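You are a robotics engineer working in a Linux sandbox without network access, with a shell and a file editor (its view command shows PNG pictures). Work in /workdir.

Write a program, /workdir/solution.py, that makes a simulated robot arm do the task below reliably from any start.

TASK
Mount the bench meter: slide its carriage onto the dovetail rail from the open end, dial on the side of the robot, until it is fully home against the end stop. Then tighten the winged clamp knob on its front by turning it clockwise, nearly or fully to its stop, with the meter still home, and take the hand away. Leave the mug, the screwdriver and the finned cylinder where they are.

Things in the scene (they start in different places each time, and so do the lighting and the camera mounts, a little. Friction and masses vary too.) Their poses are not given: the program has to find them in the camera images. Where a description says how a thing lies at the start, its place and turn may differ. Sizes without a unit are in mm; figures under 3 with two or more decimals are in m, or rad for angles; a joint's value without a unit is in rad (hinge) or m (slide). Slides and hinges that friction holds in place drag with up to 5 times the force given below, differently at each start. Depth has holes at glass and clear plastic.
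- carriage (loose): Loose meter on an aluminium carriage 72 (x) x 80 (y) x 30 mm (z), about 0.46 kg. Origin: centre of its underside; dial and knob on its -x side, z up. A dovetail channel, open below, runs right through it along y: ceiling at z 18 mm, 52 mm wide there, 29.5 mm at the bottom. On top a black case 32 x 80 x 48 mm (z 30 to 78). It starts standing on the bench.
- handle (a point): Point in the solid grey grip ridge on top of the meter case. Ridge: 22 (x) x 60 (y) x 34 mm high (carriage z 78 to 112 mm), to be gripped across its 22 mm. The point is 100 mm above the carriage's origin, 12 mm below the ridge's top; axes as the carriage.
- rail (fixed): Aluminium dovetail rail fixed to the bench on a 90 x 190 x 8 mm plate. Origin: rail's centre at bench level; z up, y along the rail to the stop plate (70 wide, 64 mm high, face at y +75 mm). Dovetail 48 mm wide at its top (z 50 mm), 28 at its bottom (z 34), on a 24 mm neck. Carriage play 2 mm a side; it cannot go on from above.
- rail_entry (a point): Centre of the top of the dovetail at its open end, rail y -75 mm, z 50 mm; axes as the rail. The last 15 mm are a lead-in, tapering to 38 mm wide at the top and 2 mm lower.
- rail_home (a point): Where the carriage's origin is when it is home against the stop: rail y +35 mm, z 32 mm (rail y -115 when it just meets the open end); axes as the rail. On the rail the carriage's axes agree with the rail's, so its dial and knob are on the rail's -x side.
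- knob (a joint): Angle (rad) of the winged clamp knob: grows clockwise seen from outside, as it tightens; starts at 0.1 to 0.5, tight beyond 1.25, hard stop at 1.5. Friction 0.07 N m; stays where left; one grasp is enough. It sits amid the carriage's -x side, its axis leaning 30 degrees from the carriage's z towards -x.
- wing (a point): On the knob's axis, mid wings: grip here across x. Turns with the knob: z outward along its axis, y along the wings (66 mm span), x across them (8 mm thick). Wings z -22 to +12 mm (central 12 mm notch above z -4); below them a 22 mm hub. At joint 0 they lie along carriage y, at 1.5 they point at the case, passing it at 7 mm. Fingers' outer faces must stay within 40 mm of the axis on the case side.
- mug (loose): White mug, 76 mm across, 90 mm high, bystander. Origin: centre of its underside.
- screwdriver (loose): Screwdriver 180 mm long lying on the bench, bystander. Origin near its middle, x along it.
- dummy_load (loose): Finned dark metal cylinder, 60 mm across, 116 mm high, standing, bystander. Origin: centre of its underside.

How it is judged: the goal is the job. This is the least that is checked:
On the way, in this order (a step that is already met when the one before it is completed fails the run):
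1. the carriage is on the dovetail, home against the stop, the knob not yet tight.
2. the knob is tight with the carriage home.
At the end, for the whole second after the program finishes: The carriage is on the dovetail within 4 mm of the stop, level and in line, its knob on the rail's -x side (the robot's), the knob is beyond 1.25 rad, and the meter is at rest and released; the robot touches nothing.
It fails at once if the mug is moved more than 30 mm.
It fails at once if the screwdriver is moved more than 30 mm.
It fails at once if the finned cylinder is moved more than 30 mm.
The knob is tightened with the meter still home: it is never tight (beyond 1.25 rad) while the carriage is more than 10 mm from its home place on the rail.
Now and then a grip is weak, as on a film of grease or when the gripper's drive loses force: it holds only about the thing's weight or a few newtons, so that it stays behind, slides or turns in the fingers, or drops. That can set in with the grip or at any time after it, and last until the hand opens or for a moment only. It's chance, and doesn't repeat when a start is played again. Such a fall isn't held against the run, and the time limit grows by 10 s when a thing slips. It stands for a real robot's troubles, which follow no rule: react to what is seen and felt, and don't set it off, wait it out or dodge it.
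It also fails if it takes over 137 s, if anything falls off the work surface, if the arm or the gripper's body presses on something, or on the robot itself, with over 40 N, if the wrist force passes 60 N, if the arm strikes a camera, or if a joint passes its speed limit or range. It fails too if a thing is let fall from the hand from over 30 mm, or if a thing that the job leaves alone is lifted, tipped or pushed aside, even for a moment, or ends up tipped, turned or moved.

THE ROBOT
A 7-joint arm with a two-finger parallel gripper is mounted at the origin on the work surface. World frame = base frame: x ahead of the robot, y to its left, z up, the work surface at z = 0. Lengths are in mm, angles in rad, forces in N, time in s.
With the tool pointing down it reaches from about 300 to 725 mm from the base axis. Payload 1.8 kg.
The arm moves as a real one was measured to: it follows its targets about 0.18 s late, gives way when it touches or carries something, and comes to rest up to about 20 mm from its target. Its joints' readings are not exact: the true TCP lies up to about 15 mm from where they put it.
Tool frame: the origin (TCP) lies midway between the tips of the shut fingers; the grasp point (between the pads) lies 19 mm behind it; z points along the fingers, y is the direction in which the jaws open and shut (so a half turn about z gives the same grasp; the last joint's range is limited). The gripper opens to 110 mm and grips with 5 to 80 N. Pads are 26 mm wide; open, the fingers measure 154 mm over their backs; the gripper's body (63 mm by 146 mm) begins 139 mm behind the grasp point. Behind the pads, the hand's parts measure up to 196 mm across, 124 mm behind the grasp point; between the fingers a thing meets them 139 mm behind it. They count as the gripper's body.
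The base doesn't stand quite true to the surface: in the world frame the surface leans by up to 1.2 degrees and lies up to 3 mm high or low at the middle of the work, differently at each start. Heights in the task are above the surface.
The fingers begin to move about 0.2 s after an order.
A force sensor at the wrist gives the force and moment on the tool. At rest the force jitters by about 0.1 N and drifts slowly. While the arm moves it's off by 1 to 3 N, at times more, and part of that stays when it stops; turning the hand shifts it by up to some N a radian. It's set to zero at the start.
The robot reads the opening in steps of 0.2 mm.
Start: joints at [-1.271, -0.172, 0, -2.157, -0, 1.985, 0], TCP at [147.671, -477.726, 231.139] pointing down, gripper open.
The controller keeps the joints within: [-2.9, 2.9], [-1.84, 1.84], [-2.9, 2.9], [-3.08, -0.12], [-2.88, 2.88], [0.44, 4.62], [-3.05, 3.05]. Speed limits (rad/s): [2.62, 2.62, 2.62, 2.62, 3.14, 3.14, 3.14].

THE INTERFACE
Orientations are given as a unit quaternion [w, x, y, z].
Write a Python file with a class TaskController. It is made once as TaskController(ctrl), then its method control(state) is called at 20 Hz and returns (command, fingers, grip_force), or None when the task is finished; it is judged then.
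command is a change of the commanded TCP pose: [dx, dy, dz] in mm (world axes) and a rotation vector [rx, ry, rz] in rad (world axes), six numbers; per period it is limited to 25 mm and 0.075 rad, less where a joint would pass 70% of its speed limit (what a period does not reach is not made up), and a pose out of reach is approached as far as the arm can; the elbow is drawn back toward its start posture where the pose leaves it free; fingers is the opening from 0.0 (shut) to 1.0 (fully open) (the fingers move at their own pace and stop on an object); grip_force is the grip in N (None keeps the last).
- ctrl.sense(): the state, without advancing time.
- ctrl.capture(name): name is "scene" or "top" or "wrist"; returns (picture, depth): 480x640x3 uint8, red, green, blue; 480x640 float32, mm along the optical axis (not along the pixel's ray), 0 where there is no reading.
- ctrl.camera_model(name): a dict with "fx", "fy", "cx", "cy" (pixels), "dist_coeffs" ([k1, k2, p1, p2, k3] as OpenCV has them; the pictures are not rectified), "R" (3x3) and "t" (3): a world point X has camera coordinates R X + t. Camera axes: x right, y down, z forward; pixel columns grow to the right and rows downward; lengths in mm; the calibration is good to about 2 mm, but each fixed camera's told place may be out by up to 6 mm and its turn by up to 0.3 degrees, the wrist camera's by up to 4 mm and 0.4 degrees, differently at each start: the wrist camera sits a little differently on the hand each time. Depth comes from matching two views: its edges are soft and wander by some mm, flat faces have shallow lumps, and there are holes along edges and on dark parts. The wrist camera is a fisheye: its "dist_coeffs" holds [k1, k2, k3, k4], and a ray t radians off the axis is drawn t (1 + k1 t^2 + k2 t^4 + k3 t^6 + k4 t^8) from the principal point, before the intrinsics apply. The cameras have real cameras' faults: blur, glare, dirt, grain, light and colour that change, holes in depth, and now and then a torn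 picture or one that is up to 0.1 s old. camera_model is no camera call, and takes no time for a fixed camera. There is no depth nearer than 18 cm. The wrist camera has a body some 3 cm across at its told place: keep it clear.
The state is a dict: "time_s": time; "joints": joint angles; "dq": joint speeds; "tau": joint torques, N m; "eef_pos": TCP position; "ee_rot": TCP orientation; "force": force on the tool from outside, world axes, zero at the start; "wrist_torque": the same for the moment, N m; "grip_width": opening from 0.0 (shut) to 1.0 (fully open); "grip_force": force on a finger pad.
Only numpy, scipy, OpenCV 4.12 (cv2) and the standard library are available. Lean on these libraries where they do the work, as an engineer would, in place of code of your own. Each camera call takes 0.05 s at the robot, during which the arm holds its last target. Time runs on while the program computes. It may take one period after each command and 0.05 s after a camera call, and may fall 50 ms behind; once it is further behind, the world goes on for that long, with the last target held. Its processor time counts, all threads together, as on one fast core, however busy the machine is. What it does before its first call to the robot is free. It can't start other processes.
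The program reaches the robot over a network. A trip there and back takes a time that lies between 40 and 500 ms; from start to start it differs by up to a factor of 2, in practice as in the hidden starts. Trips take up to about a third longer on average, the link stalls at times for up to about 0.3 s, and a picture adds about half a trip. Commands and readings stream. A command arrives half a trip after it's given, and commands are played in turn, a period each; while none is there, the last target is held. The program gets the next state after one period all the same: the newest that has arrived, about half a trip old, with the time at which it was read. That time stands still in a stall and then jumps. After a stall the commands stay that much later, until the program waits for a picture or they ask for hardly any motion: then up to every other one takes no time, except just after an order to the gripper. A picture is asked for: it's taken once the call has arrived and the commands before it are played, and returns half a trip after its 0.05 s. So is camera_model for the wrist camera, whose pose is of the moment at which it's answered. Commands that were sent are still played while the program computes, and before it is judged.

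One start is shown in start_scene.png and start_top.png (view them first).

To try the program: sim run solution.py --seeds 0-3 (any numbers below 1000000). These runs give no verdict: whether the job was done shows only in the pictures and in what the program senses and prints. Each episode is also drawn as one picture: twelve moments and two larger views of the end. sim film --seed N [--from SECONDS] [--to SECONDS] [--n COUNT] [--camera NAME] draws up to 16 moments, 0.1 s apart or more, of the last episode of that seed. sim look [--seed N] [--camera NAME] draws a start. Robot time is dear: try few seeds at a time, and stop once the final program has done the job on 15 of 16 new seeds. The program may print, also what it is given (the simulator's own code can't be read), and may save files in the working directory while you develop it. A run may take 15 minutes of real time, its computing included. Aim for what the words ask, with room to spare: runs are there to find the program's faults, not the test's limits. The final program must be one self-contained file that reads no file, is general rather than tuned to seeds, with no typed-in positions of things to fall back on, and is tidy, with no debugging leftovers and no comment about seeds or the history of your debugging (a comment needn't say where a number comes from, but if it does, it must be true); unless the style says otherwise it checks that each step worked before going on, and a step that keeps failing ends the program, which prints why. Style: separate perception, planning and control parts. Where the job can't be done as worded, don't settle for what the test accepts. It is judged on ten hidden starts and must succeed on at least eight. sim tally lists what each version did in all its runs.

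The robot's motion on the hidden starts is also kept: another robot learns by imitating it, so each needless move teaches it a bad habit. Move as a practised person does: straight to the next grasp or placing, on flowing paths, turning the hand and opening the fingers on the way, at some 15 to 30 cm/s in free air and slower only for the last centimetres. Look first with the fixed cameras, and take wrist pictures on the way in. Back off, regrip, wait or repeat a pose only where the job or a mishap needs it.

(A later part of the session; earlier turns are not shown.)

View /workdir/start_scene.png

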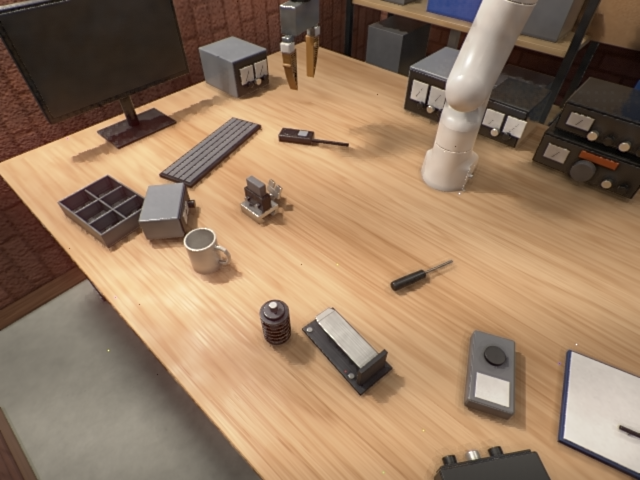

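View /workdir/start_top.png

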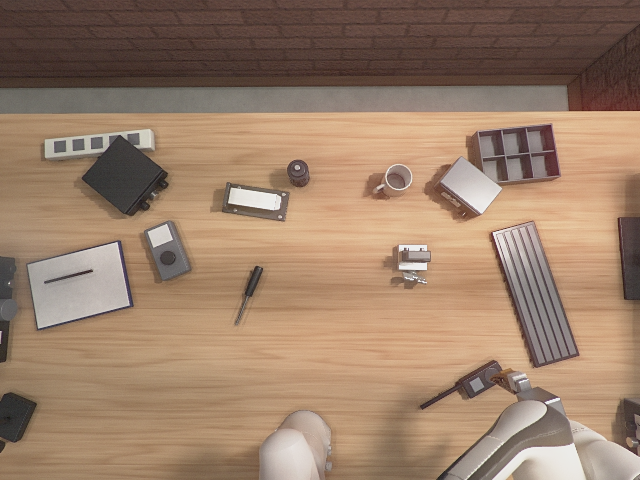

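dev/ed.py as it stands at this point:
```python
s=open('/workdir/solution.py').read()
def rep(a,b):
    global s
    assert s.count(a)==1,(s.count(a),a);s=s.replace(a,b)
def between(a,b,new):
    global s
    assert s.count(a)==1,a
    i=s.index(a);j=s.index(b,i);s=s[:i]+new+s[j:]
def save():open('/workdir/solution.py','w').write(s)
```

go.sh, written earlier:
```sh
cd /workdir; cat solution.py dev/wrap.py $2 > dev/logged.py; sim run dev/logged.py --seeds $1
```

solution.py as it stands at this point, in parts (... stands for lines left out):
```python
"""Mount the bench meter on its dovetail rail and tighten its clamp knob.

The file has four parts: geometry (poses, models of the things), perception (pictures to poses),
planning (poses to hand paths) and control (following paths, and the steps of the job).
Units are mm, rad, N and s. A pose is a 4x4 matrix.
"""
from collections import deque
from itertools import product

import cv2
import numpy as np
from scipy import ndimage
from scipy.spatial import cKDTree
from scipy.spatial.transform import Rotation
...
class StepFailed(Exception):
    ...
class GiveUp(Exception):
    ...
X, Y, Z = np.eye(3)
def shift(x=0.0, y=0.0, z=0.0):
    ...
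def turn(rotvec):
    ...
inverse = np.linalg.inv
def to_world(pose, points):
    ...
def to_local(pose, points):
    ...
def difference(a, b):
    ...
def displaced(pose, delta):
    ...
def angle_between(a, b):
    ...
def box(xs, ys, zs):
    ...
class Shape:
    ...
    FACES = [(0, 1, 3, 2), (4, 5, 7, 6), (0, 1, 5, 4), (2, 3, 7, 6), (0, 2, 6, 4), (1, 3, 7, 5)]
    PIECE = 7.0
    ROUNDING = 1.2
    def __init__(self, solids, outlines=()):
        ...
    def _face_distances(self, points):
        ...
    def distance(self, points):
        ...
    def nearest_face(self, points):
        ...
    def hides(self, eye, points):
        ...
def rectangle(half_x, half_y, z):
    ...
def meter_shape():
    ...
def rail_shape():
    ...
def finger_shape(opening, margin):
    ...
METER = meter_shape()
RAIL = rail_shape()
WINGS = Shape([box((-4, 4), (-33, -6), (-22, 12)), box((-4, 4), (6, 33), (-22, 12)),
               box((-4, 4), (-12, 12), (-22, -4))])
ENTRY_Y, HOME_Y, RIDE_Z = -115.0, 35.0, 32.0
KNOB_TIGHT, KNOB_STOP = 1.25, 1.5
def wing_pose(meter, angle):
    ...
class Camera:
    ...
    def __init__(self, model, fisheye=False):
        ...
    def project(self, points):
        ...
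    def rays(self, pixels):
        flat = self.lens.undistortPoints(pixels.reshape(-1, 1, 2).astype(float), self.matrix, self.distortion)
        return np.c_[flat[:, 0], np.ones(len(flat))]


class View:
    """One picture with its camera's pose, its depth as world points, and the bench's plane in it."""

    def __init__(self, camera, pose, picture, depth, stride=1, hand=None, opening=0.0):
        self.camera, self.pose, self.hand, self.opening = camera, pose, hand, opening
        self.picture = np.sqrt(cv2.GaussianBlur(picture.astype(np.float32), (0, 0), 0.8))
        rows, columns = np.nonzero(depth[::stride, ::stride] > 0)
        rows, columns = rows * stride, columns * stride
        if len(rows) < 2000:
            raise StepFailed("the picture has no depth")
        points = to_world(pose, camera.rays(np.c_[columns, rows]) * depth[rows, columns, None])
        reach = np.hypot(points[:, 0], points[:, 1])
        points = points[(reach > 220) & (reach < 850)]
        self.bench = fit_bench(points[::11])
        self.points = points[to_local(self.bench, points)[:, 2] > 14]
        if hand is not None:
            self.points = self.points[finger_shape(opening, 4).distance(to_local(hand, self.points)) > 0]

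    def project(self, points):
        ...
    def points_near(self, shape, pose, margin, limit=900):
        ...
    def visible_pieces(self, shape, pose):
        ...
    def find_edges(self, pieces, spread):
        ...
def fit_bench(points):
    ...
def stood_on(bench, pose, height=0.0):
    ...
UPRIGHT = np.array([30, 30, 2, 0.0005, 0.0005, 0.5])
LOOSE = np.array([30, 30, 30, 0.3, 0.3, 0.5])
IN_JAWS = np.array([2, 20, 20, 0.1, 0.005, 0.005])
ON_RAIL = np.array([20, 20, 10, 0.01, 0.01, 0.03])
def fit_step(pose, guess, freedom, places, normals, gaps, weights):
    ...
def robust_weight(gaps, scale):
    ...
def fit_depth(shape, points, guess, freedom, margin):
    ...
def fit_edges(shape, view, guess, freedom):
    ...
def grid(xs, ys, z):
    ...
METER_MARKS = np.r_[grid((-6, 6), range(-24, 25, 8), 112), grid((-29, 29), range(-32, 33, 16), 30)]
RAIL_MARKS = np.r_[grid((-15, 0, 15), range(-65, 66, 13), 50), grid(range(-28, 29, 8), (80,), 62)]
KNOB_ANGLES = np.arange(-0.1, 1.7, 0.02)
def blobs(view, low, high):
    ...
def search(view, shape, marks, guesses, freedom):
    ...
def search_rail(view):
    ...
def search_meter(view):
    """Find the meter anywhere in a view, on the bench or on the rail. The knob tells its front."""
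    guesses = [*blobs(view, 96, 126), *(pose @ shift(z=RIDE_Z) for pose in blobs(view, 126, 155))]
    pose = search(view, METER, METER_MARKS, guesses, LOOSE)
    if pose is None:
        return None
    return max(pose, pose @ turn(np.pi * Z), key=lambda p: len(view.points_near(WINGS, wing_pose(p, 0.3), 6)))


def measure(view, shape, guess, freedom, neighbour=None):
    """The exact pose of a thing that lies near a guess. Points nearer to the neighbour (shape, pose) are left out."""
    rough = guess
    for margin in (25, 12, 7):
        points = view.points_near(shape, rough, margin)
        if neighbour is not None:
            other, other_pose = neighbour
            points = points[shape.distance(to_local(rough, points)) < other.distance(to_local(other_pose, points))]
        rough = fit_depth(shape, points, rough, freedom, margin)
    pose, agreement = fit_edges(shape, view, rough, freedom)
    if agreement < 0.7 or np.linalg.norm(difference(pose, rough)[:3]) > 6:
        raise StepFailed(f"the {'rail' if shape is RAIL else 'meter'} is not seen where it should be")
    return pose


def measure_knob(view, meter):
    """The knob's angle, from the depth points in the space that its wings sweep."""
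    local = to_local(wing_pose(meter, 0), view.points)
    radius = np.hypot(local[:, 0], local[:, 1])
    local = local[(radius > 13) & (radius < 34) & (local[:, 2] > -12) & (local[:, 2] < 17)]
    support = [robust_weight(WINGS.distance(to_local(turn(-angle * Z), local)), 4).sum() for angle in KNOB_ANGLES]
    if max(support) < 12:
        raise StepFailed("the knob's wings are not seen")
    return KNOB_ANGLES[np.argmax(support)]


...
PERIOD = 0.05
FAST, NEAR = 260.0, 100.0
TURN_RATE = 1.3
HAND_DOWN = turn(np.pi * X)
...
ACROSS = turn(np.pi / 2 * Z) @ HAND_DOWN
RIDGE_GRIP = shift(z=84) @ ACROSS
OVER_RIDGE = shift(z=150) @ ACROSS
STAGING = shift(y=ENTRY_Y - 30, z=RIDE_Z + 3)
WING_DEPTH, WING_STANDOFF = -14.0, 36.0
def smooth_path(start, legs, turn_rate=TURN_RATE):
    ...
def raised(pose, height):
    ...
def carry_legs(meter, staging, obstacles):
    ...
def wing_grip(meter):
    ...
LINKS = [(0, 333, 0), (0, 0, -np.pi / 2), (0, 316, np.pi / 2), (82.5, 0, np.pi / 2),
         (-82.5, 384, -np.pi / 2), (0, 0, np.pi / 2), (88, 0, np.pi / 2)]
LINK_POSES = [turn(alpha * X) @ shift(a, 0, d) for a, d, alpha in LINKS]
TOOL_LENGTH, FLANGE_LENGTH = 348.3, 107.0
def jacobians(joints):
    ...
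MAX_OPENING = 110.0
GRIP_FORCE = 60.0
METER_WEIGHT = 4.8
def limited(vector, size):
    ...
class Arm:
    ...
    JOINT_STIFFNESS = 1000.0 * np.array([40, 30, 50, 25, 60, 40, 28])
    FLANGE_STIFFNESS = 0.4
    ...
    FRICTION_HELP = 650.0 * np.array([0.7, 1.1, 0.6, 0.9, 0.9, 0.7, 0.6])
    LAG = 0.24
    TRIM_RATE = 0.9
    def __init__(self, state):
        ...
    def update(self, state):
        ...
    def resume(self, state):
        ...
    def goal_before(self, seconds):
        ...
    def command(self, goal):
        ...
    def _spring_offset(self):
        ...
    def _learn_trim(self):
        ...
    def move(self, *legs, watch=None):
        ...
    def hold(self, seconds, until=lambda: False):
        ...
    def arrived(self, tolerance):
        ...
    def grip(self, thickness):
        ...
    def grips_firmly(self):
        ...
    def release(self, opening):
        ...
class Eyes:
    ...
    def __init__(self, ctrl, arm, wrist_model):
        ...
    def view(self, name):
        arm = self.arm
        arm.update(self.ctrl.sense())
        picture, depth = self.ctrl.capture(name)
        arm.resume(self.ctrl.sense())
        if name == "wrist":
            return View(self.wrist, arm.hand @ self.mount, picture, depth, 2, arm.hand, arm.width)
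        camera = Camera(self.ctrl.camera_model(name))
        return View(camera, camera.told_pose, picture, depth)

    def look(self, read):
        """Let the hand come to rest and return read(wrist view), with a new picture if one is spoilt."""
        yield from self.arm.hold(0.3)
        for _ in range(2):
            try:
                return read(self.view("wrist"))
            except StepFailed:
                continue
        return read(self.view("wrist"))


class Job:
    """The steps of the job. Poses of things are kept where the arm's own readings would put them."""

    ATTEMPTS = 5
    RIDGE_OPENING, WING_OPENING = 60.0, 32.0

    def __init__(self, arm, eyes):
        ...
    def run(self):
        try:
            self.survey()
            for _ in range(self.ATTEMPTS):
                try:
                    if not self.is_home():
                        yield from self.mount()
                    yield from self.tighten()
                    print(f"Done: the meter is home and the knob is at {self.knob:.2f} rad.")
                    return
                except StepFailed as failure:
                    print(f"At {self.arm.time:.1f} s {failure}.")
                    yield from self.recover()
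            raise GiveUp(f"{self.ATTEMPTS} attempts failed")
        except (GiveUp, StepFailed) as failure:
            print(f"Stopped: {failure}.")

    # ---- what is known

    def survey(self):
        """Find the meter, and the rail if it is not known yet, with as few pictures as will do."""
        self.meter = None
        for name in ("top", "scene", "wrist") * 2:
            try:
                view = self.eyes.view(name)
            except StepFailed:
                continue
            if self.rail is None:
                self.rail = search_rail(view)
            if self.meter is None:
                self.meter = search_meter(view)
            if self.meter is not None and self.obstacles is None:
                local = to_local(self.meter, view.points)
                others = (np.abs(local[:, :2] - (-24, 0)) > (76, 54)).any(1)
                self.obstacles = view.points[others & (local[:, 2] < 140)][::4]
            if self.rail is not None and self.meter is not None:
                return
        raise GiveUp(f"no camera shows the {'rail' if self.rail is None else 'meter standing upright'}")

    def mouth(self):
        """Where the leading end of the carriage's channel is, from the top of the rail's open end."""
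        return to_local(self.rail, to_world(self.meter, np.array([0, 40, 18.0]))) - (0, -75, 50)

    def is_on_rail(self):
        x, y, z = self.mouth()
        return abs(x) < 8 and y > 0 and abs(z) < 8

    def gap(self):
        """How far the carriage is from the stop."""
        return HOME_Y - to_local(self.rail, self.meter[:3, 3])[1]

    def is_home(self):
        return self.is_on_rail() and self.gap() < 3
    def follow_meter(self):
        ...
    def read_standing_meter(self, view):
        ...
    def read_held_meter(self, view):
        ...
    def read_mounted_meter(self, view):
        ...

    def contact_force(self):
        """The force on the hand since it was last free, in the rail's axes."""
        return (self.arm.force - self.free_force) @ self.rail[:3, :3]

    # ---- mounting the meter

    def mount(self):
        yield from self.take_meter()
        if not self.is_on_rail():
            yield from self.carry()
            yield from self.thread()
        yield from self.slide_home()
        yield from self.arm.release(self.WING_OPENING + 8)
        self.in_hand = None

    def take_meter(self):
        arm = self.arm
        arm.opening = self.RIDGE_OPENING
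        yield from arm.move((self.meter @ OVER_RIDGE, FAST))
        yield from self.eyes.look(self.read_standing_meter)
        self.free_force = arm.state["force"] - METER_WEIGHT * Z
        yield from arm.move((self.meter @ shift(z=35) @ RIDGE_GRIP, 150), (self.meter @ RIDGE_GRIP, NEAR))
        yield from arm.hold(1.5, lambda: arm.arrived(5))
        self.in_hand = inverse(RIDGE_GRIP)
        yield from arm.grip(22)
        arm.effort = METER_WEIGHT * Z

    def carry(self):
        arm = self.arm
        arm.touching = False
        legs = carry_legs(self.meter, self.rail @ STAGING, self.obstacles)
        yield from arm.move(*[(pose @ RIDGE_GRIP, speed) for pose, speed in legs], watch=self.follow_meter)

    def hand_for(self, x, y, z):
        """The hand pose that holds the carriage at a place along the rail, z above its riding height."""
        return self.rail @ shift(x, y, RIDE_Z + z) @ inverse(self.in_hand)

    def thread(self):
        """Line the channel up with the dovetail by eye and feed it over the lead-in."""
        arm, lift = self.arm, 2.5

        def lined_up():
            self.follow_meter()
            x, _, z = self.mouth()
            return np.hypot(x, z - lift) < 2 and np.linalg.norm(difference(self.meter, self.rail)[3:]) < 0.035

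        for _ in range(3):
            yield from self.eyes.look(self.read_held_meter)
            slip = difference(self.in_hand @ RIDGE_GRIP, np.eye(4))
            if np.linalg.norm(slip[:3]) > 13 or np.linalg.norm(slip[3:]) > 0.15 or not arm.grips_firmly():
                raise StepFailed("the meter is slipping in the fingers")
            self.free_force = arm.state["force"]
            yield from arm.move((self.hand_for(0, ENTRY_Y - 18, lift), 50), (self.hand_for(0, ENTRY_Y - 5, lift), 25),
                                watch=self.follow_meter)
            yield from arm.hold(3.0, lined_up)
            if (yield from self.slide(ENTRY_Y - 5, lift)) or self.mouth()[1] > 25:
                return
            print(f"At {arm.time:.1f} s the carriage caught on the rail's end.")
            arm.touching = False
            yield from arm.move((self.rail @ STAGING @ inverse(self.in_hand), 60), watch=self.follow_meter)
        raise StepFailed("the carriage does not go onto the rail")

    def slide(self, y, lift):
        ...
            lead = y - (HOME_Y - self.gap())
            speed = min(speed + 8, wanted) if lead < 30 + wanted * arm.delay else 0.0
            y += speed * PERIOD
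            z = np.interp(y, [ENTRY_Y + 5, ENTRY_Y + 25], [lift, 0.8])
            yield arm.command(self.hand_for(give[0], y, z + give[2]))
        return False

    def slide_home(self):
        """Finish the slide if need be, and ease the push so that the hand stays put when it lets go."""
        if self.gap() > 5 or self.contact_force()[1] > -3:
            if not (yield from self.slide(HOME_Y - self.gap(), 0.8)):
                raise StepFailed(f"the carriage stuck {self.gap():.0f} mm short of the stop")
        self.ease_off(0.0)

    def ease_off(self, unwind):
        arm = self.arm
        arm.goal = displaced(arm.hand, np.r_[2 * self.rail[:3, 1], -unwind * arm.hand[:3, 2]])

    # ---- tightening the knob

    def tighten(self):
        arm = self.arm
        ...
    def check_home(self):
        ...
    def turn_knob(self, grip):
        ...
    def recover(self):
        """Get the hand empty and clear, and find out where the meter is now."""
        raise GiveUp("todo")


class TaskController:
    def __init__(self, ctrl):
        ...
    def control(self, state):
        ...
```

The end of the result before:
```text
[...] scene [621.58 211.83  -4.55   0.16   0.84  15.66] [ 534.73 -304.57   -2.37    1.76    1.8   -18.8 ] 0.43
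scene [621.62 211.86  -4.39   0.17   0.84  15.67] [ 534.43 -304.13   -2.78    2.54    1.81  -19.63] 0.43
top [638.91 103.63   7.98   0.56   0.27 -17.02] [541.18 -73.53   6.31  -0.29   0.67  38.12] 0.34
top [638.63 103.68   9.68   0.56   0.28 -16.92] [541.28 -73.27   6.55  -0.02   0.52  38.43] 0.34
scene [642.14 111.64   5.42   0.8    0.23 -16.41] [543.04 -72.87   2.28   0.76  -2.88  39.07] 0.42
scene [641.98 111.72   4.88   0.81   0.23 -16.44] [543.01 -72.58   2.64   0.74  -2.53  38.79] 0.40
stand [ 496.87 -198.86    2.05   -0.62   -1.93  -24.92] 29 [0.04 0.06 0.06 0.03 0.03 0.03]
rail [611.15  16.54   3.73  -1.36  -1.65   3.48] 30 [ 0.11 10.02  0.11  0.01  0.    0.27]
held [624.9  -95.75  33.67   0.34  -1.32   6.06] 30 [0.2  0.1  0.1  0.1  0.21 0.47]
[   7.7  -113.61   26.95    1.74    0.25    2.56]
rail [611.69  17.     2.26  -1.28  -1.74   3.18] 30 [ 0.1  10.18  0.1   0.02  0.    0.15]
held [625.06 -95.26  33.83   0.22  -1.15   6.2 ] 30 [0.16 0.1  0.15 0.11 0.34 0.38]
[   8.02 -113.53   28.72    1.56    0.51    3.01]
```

```bash
cd /workdir; python3 - <<'E'
import sys;sys.path.insert(0,'dev')
from ed import *
rep("    pose, agreement = fit_edges(shape, view, rough, freedom)\n","""    # Depth hardly fixes the rail along its length, so its ends are sought from several starts.
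    starts = (0, 7, -7, 14, -14) if shape is RAIL else (0,)
    pose, agreement = max((fit_edges(shape, view, rough @ shift(y=y), freedom) for y in starts),
                          key=lambda fit: fit[1])
""")
rep("if agreement < 0.7 or np.linalg.norm(difference(pose, rough)[:3]) > 6:","if agreement < 0.7 or abs(to_local(rough, pose[:3, 3])[0]) > 5:")
rep('''        return np.c_[flat[:, 0], np.ones(len(flat))]
''','''        return np.c_[flat[:, 0], np.ones(len(flat))]

    @cached_property
    def ray_map(self):
        """Every pixel's ray, interpolated from a coarser grid."""
        pixels = np.dstack(np.meshgrid(np.arange(1.5, 640, 4), np.arange(1.5, 480, 4)))
        return cv2.resize(self.rays(pixels).reshape(120, 160, 3), (640, 480))
''')
rep("camera.rays(np.c_[columns, rows]) *","camera.ray_map[rows, columns] *")
rep("from itertools","from functools import cached_property\nfrom itertools")
rep("    return max(pose, pose @ turn(np.pi * Z), key=lambda p: len(view.points_near(WINGS, wing_pose(p, 0.3), 6)))\n",
"""    sides = pose, pose @ turn(np.pi * Z)
    support = [wing_support(view, side).max() for side in sides]
    return sides[np.argmax(support)] if max(support) > 12 else None
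""")
between("def measure_knob","# =====",'''def wing_support(view, meter):
    """For each of KNOB_ANGLES, about how many depth points lie on the wings."""
    local = to_local(wing_pose(meter, 0), view.points)
    radius = np.hypot(local[:, 0], local[:, 1])
    local = local[(radius > 13) & (radius < 34) & (local[:, 2] > -12) & (local[:, 2] < 17)]
    return np.array([robust_weight(WINGS.distance(to_local(turn(-angle * Z), local)), 4).sum()
                     for angle in KNOB_ANGLES])


def measure_knob(view, meter):
    support = wing_support(view, meter)
    if support.max() < 12:
        raise StepFailed("the knob's wings are not seen")
    return KNOB_ANGLES[support.argmax()]


''')
rep("or self.mouth()[1] > 25:","or self.rests_on_rail():")
rep("    def gap(self):",'''    def rests_on_rail(self):
        """Whether the carriage is on far enough to stay there when let go."""
        return self.is_on_rail() and self.mouth()[1] > 55

    def gap(self):''')
rep("            self.survey()\n",'            self.survey("top", "scene")\n')
rep("def survey(self):","def survey(self, *cameras):")
rep('for name in ("top", "scene", "wrist") * 2:','for name in cameras * 2:')
rep('''        self.in_hand = inverse(RIDGE_GRIP)
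        yield from arm.grip(22)
''','''        yield from arm.grip(22)
        self.in_hand = inverse(arm.hand) @ self.meter if self.is_on_rail() else inverse(RIDGE_GRIP)
''')
between("    def mount(self):","    def take_meter",'''    def mount(self):
        yield from self.take_meter()
        if self.is_on_rail():
            yield from self.resume_slide()
        else:
            yield from self.carry()
            yield from self.thread()
        self.ease_off(0.0)
        yield from self.arm.release(self.WING_OPENING + 4)
        self.in_hand = None

''')
rep('''            if (yield from self.slide(ENTRY_Y - 5, lift)) or self.rests_on_rail():
                return
''','''            if (yield from self.slide(ENTRY_Y - 5, lift)):
                return
            if self.rests_on_rail():
                break
''')
rep('raise StepFailed("the carriage does not go onto the rail")','raise StepFailed(f"the carriage sticks {self.gap():.0f} mm short of the stop")')
between("    def slide_home","    def ease_off",'''    def resume_slide(self):
        """Level a carriage that was left part of the way on, and slide it home."""
        y = ENTRY_Y + self.mouth()[1]
        yield from self.arm.move((self.hand_for(0, y, 0.8), 40), watch=self.follow_meter)
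        if not (yield from self.slide(y, 0.8)):
            raise StepFailed(f"the carriage sticks {self.gap():.0f} mm short of the stop")

''')
rep("    def ease_off(self, unwind):\n",'    def ease_off(self, unwind):\n        """Stop pushing and twisting, so that the hand does not spring away when it lets go."""\n')
rep('''        raise GiveUp("todo")
''','''        arm = self.arm
        if self.in_hand is not None and arm.width > 14 and not self.rests_on_rail():
            yield from self.set_down()
        meter_lost = self.in_hand is not None or not self.rests_on_rail()
        if arm.opening == 0:
            at_knob = self.in_hand is None and self.is_home()
            if arm.touching:
                arm.goal = arm.hand
            yield from arm.release(self.WING_OPENING if at_knob else self.RIDGE_OPENING)
            yield from arm.move((arm.goal @ shift(z=-50), 130))
        self.in_hand = None
        if meter_lost:
            yield from arm.hold(0.3)
            self.survey("wrist", "scene", "top")

    def set_down(self):
        """Draw the meter clear of the rail's plate and lower it until the bench carries it."""
        arm = self.arm
        arm.touching = False
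        yield from arm.move((self.rail @ STAGING @ inverse(self.in_hand), 60))
        for _ in range(40):
            if arm.width < 14 or self.contact_force()[2] > METER_WEIGHT:
                break
            yield arm.command(raised(arm.goal, -1.3))
        arm.touching = True
''')
save()
E
python3 dev/t2.py; bash dev/go.sh 3;python3 dev/show.py 72452 4 50 3
```

View /workdir/pics/a.png

```text
top [604.91  32.27   0.66   0.18  -1.01   2.38] [ 491.01 -187.85   -4.78    0.11   -0.4   -25.06] 0.33
scene [606.03  43.67  -4.91   0.15  -1.13   2.48] None 0.41
top [610.69 215.25   2.37   0.33   0.89  15.52] [ 528.   -299.84   -1.96    0.07   -0.43  -20.33] 0.26
top [610.54 215.15   3.06   0.33   0.9   15.56] [ 528.48 -299.25    0.11    0.25   -0.86  -20.2 ] 0.26
scene [621.55 211.86  -4.53   0.16   0.84  15.65] [ 534.63 -304.75   -2.26    1.61    1.87  -18.74] 0.37
scene [621.66 211.85  -4.33   0.16   0.84  15.65] [ 534.57 -304.03   -2.7     2.61    1.8   -19.26] 0.37
top [638.91 103.64   7.98   0.56   0.27 -17.01] [541.18 -73.53   6.31  -0.29   0.67  38.12] 0.26
top None [541.28 -73.27   6.55  -0.02   0.52  38.43] 0.25
scene [642.16 111.69   5.48   0.81   0.23 -16.39] None 0.35
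scene [641.98 111.62   4.91   0.82   0.21 -16.41] None 0.37
stand [ 496.85 -198.87    2.05   -0.61   -1.92  -24.91] 29 [0.04 0.04 0.05 0.02 0.03 0.03]
rail [610.19  32.34   3.4   -1.35  -1.65   3.29] 30 [0.02 7.54 0.11 0.01 0.   0.07]
held [624.89 -95.75  33.63   0.34  -1.26   6.07] 30 [0.17 0.11 0.04 0.1  0.21 0.49]
[   8.12 -129.42   26.86    1.74    0.31    2.76]
rail [610.7   34.49   1.99  -1.28  -1.74   3.06] 30 [ 0.02 10.83  0.14  0.01  0.    0.08]
held [625.11 -95.24  33.99   0.25  -1.24   6.18] 30 [0.24 0.06 0.18 0.06 0.44 0.35]
[   8.37 -131.02   28.72    1.6     0.43    3.1 ]
seed 3: stopped at 39.38 s: the force at the wrist passed 60 N (39.38 s, 0.41 s of it while the program computed)
  peaks (forces smoothed over 0.04 s; joint_speed as a share of its limit): {'wrist_N': 60.07, 'joint_speed': 0.65}
  printed:
     4.0 stan rel [-122.3 -216.6   -8.7    0.2   -0.3  -27.4] knob None [('m', 1.0, 1.8)] 
     8.3 held rel [   0.7 -141.7   39.5   -0.7   -0.1   -1. ] knob None [('r', 1.0, 1.5), ('r', 0.91, 6.6), ('r', 0.93, 3.1), ('r', 0.92, 1.5), ('r', 0.89, 2.2), ('m', 1.0, 0.9)] ('grip', array([ 2.6,  0.9, -4. , -0.1, -0.7,  0.2]), array([610.8,  19.6,   2.9]))
     17.5 moun rel [ 3.9 40.7 37.4 -0.4 -0.3  0.1] knob None [('m', 0.97, 2.9), ('r', 0.45, 3.4), ('r', 0.46, 3.6), ('r', 0.41, 3.5), ('r', 0.39, 4.3), ('r', 0.31, 3.4)] 
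     18.1 moun rel [-1.  39.  19.3  0.9  0.  -0.9] knob 0.42 [('m', 0.99, 3.5), ('r', 0.69, 3.3), ('r', 0.72, 3.6), ('r', 0.7, 2.4), ('r', 0.67, 2.4), ('r', 0.7, 2.1)] 
    At 18.1 s the meter is -4 mm from the stop.
     20.8 stan rel [ 1.2 27.  18.8 -0.6 -0.5 -0.8] knob 0.42 [('m', 1.0, 0.1)] 
     25.7 held rel [  11.9 -138.5   56.2    0.1   -1.2    1.6] knob 0.42 [('r', 1.0, 1.9), ('r', 0.92, 4.8), ('r', 0.92, 2.2), ('r', 0.93, 2.5), ('r', 0.91, 3.1), ('m', 1.0, 0.2)] ('grip', array([ 0.5,  0.9, -2.5, -0. , -0.8,  0.1]), array([610.8,  23. ,   3. ]))
     34.7 moun rel [-1.8 36.1 31.4  0.4  0.4  0.8] knob 0.34 [('m', 0.95, 0.8), ('r', 0.69, 2.9), ('r', 0.72, 2.5), ('r', 0.59, 4.2), ('r', 0.71, 5.5), ('r', 0.7, 4.8)] 
seed 3 drawn, picture: /workdir/pics/film_5_3.png
1 run
delay 0.3667 [0.55, 0.55, 0.55, 0.55]
4.07 nt/take_meter/move e  -1.0   4.0  -3.2   0.4   0.2   0.4 |m -134.5 -224.5   5.6  -1.1  -0.9 -31.3 |F   0.3   0.5   4.8 |-0.01 60.0 0
4.22 nt/take_meter/move e  -1.2   6.2   5.5   0.5   1.3   2.6 |m -134.5 -224.5   5.6  -1.1  -0.9 -31.3 |F  -0.0   0.1   4.8 |0.01 60.0 0
4.37 nt/take_meter/move e  -1.9   8.8  22.3   0.5   2.8   5.4 |m -134.5 -224.5   5.6  -1.1  -0.9 -31.3 |F  -0.0   0.1   4.8 |0.01 60.0 0
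4.52 nt/take_meter/move e  -2.6   9.2  38.0   0.5   3.1   6.0 |m -134.5 -224.5   5.6  -1.1  -0.9 -31.3 |F  -0.2   0.2   4.8 |-0.00 60.0 0
4.67 nt/take_meter/move e  -3.3   5.9  49.5   0.5   2.9   5.5 |m -134.5 -224.5   5.6  -1.1  -0.9 -31.3 |F  -0.1   0.5   4.9 |-0.00 60.0 0
4.82 nt/take_meter/move e  -0.7  -1.8  46.8  -0.1   1.5   3.1 |m -134.5 -224.5   5.6  -1.1  -0.9 -31.3 |F   0.1   0.3   5.4 |-0.00 60.0 0
4.97 nt/take_meter/hold e  -2.1  -5.7  30.6  -0.3   0.5   1.0 |m -134.5 -224.5   5.6  -1.1  -0.9 -31.3 |F  -0.4   0.2   4.9 |-0.00 60.0 0
5.12 nt/take_meter/hold e  -3.2  -4.8  12.2  -0.1   0.3   0.3 |m -134.5 -224.5   5.6  -1.1  -0.9 -31.3 |F  -0.0  -0.4   4.5 |-0.00 60.0 0
5.27 ke_meter/grip/hold e  -2.5  -3.5  -0.6   0.2   0.4   0.2 |m -134.5 -224.5   5.6  -1.1  -0.9 -31.3 |F   0.0  -0.4   4.0 |0.00 60.0 0
5.42 ke_meter/grip/hold e  -1.5  -2.5  -4.6   0.3   0.5   0.2 |m -134.5 -224.5   5.6  -1.1  -0.9 -31.3 |F   0.1  -0.3   4.2 |-0.01 60.0 0
5.57 ke_meter/grip/hold e  -0.4  -0.9  -4.5   0.2   0.4   0.4 |m -134.5 -224.5   5.6  -1.1  -0.9 -31.3 |F  -0.1   0.0   4.7 |0.00 60.0 0
5.72 ke_meter/grip/hold e   0.5   0.4  -4.4   0.2   0.4   0.4 |m -134.5 -224.5   5.6  -1.1  -0.9 -31.3 |F  -0.0   0.1   4.9 |0.01 60.0 0
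5.87 ke_meter/grip/hold e   1.0   0.6  -4.3   0.1   0.3   0.4 |m -134.5 -224.5   5.6  -1.1  -0.9 -31.3 |F   0.0   0.1   4.9 |-0.01 45.8 0
6.02 mount/carry/move   e   0.5   0.4  -5.4   0.1   0.3   0.4 |m -134.4 -223.9   0.7  -1.0  -0.6 -30.9 |F   0.2   0.0   2.9 |-0.01 19.7 60
6.17 mount/carry/move   e   0.5   0.4 -11.5   0.1   0.3   0.4 |m -134.4 -223.9   0.7  -1.1  -0.6 -30.9 |F  -0.2   0.7   4.2 |-0.03 19.7 60
6.32 mount/carry/move   e   0.5   0.4 -24.8   0.1   0.3   0.3 |m -134.4 -224.0   0.7  -1.1  -0.6 -30.9 |F  -0.1   1.2   5.0 |-0.03 19.7 60
6.47 mount/carry/move   e   0.0  -0.2 -39.4   0.0   0.3   0.2 |m -134.5 -224.2   0.8  -1.1  -0.6 -31.0 |F   0.2   1.0   3.5 |-0.02 19.7 60
6.62 mount/carry/move   e  -7.4  -7.0 -48.5  -0.0   0.2  -1.8 |m -134.9 -225.5   1.2  -1.1  -0.6 -31.1 |F   0.0   0.4   0.0 |-0.00 19.7 60
6.77 mount/carry/move   e -25.9 -23.8 -44.4  -0.3  -0.2  -6.7 |m -133.8 -227.8   5.7  -1.3  -1.0 -31.3 |F   0.0   0.3  -1.6 |0.00 19.7 60
6.92 mount/carry/move   e -48.6 -42.6 -28.7  -0.5  -0.5 -12.6 |m -132.8 -228.7  18.4  -1.4  -1.1 -31.3 |F   0.1  -0.1  -1.9 |-0.02 19.7 60
7.07 mount/carry/move   e -69.6 -59.7  -8.7  -0.8  -0.9 -18.3 |m -129.7 -228.0  35.3  -1.6  -1.2 -31.0 |F   0.1  -0.5  -0.8 |-0.01 19.7 60
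7.22 mount/carry/move   e -84.3 -70.1   6.4  -1.0  -1.3 -21.7 |m -119.5 -221.4  47.3  -1.7  -1.5 -28.6 |F  -0.7  -0.9  -0.5 |-0.01 19.7 60
7.37 mount/carry/move   e -88.0 -68.2  13.8  -1.0  -1.7 -21.8 |m -101.5 -206.2  51.8  -1.6  -1.7 -23.8 |F  -0.9  -0.8  -0.4 |0.01 19.7 60
7.52 mount/carry/move   e -73.0 -52.4  11.6  -0.7  -1.6 -18.0 |m -76.7 -186.4  48.1  -1.2  -1.5 -18.1 |F  -0.1   0.2  -0.5 |-0.01 19.7 60
7.67 t/thread/look/hold e -48.5 -31.5   4.7  -0.2  -1.3 -12.3 |m -49.8 -166.9  40.6  -0.5  -1.3 -12.3 |F  -0.0  -0.1  -1.3 |0.00 19.7 60
7.82 t/thread/look/hold e -24.7 -12.3  -1.1   0.3  -1.0  -6.6 |m -49.8 -166.9  40.6  -0.5  -1.3 -12.3 |F  -0.3  -0.7  -0.8 |0.00 19.7 60
```

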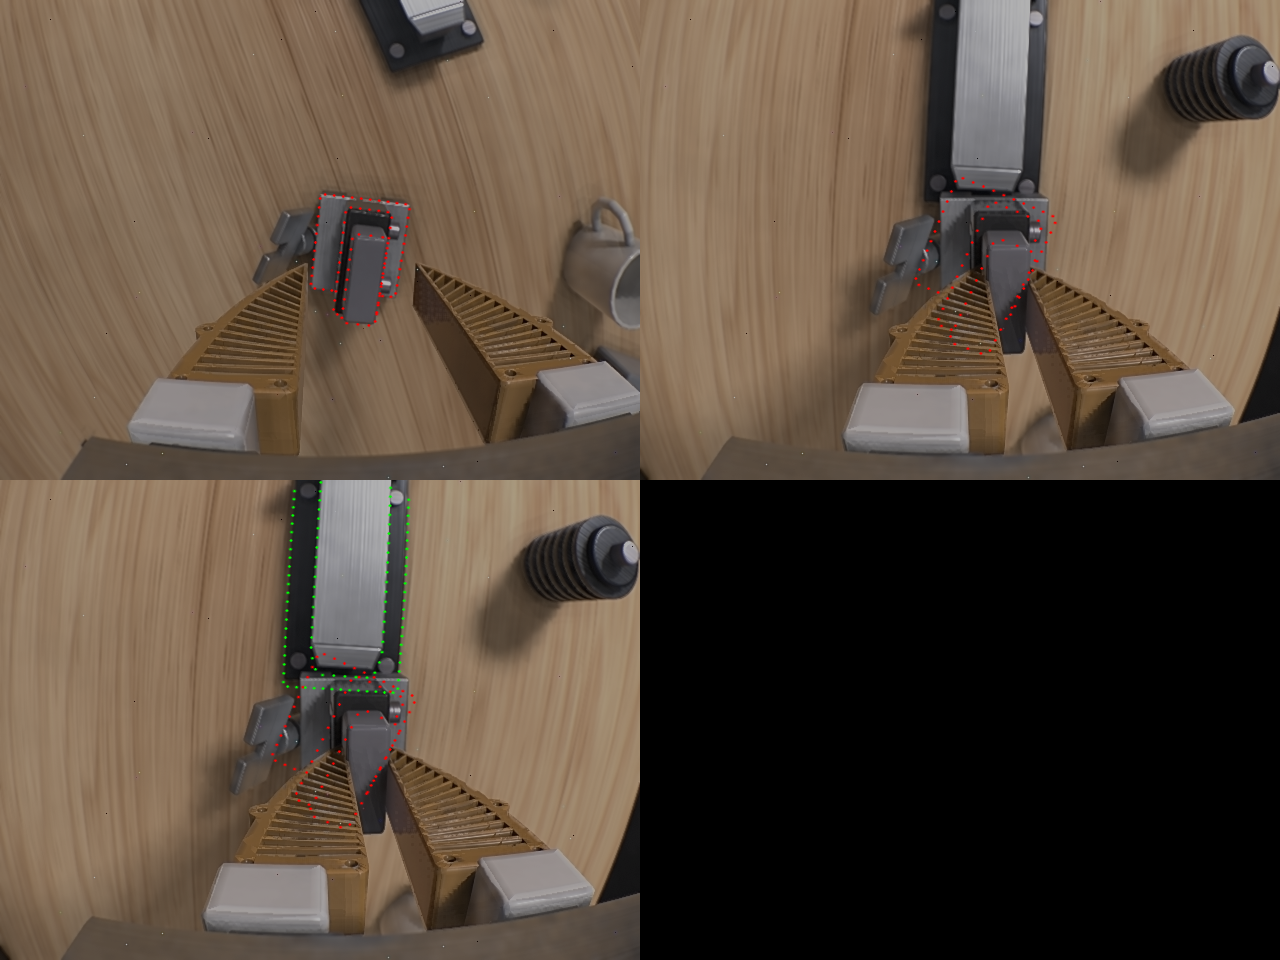

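```bash
cd /workdir; sim film --seed 3 --from 34 --to 39.4 --n 12 --camera wrist; sim film --seed 3 --from 15 --to 19 --n 9 --camera scene; ls -t pics | head -3
```

View /workdir/pics/film_5_3.png

```text
picture: /workdir/pics/part_0_3.png
picture: /workdir/pics/part_1_3.png
part_1_3.png
part_0_3.png
a.png
```

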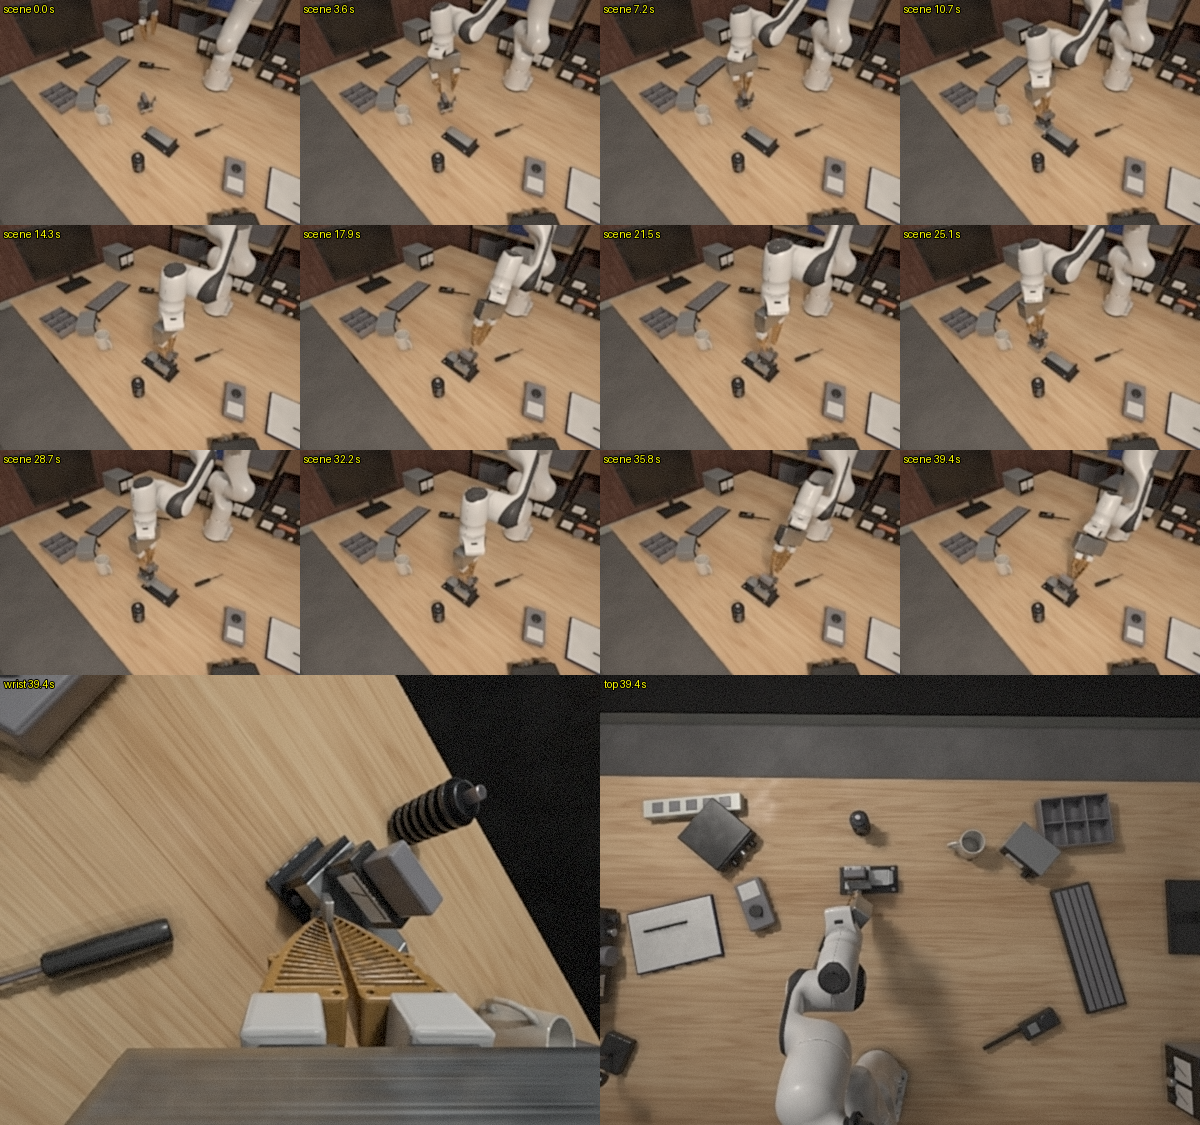

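View /workdir/pics/part_0_3.png

View /workdir/pics/part_1_3.png

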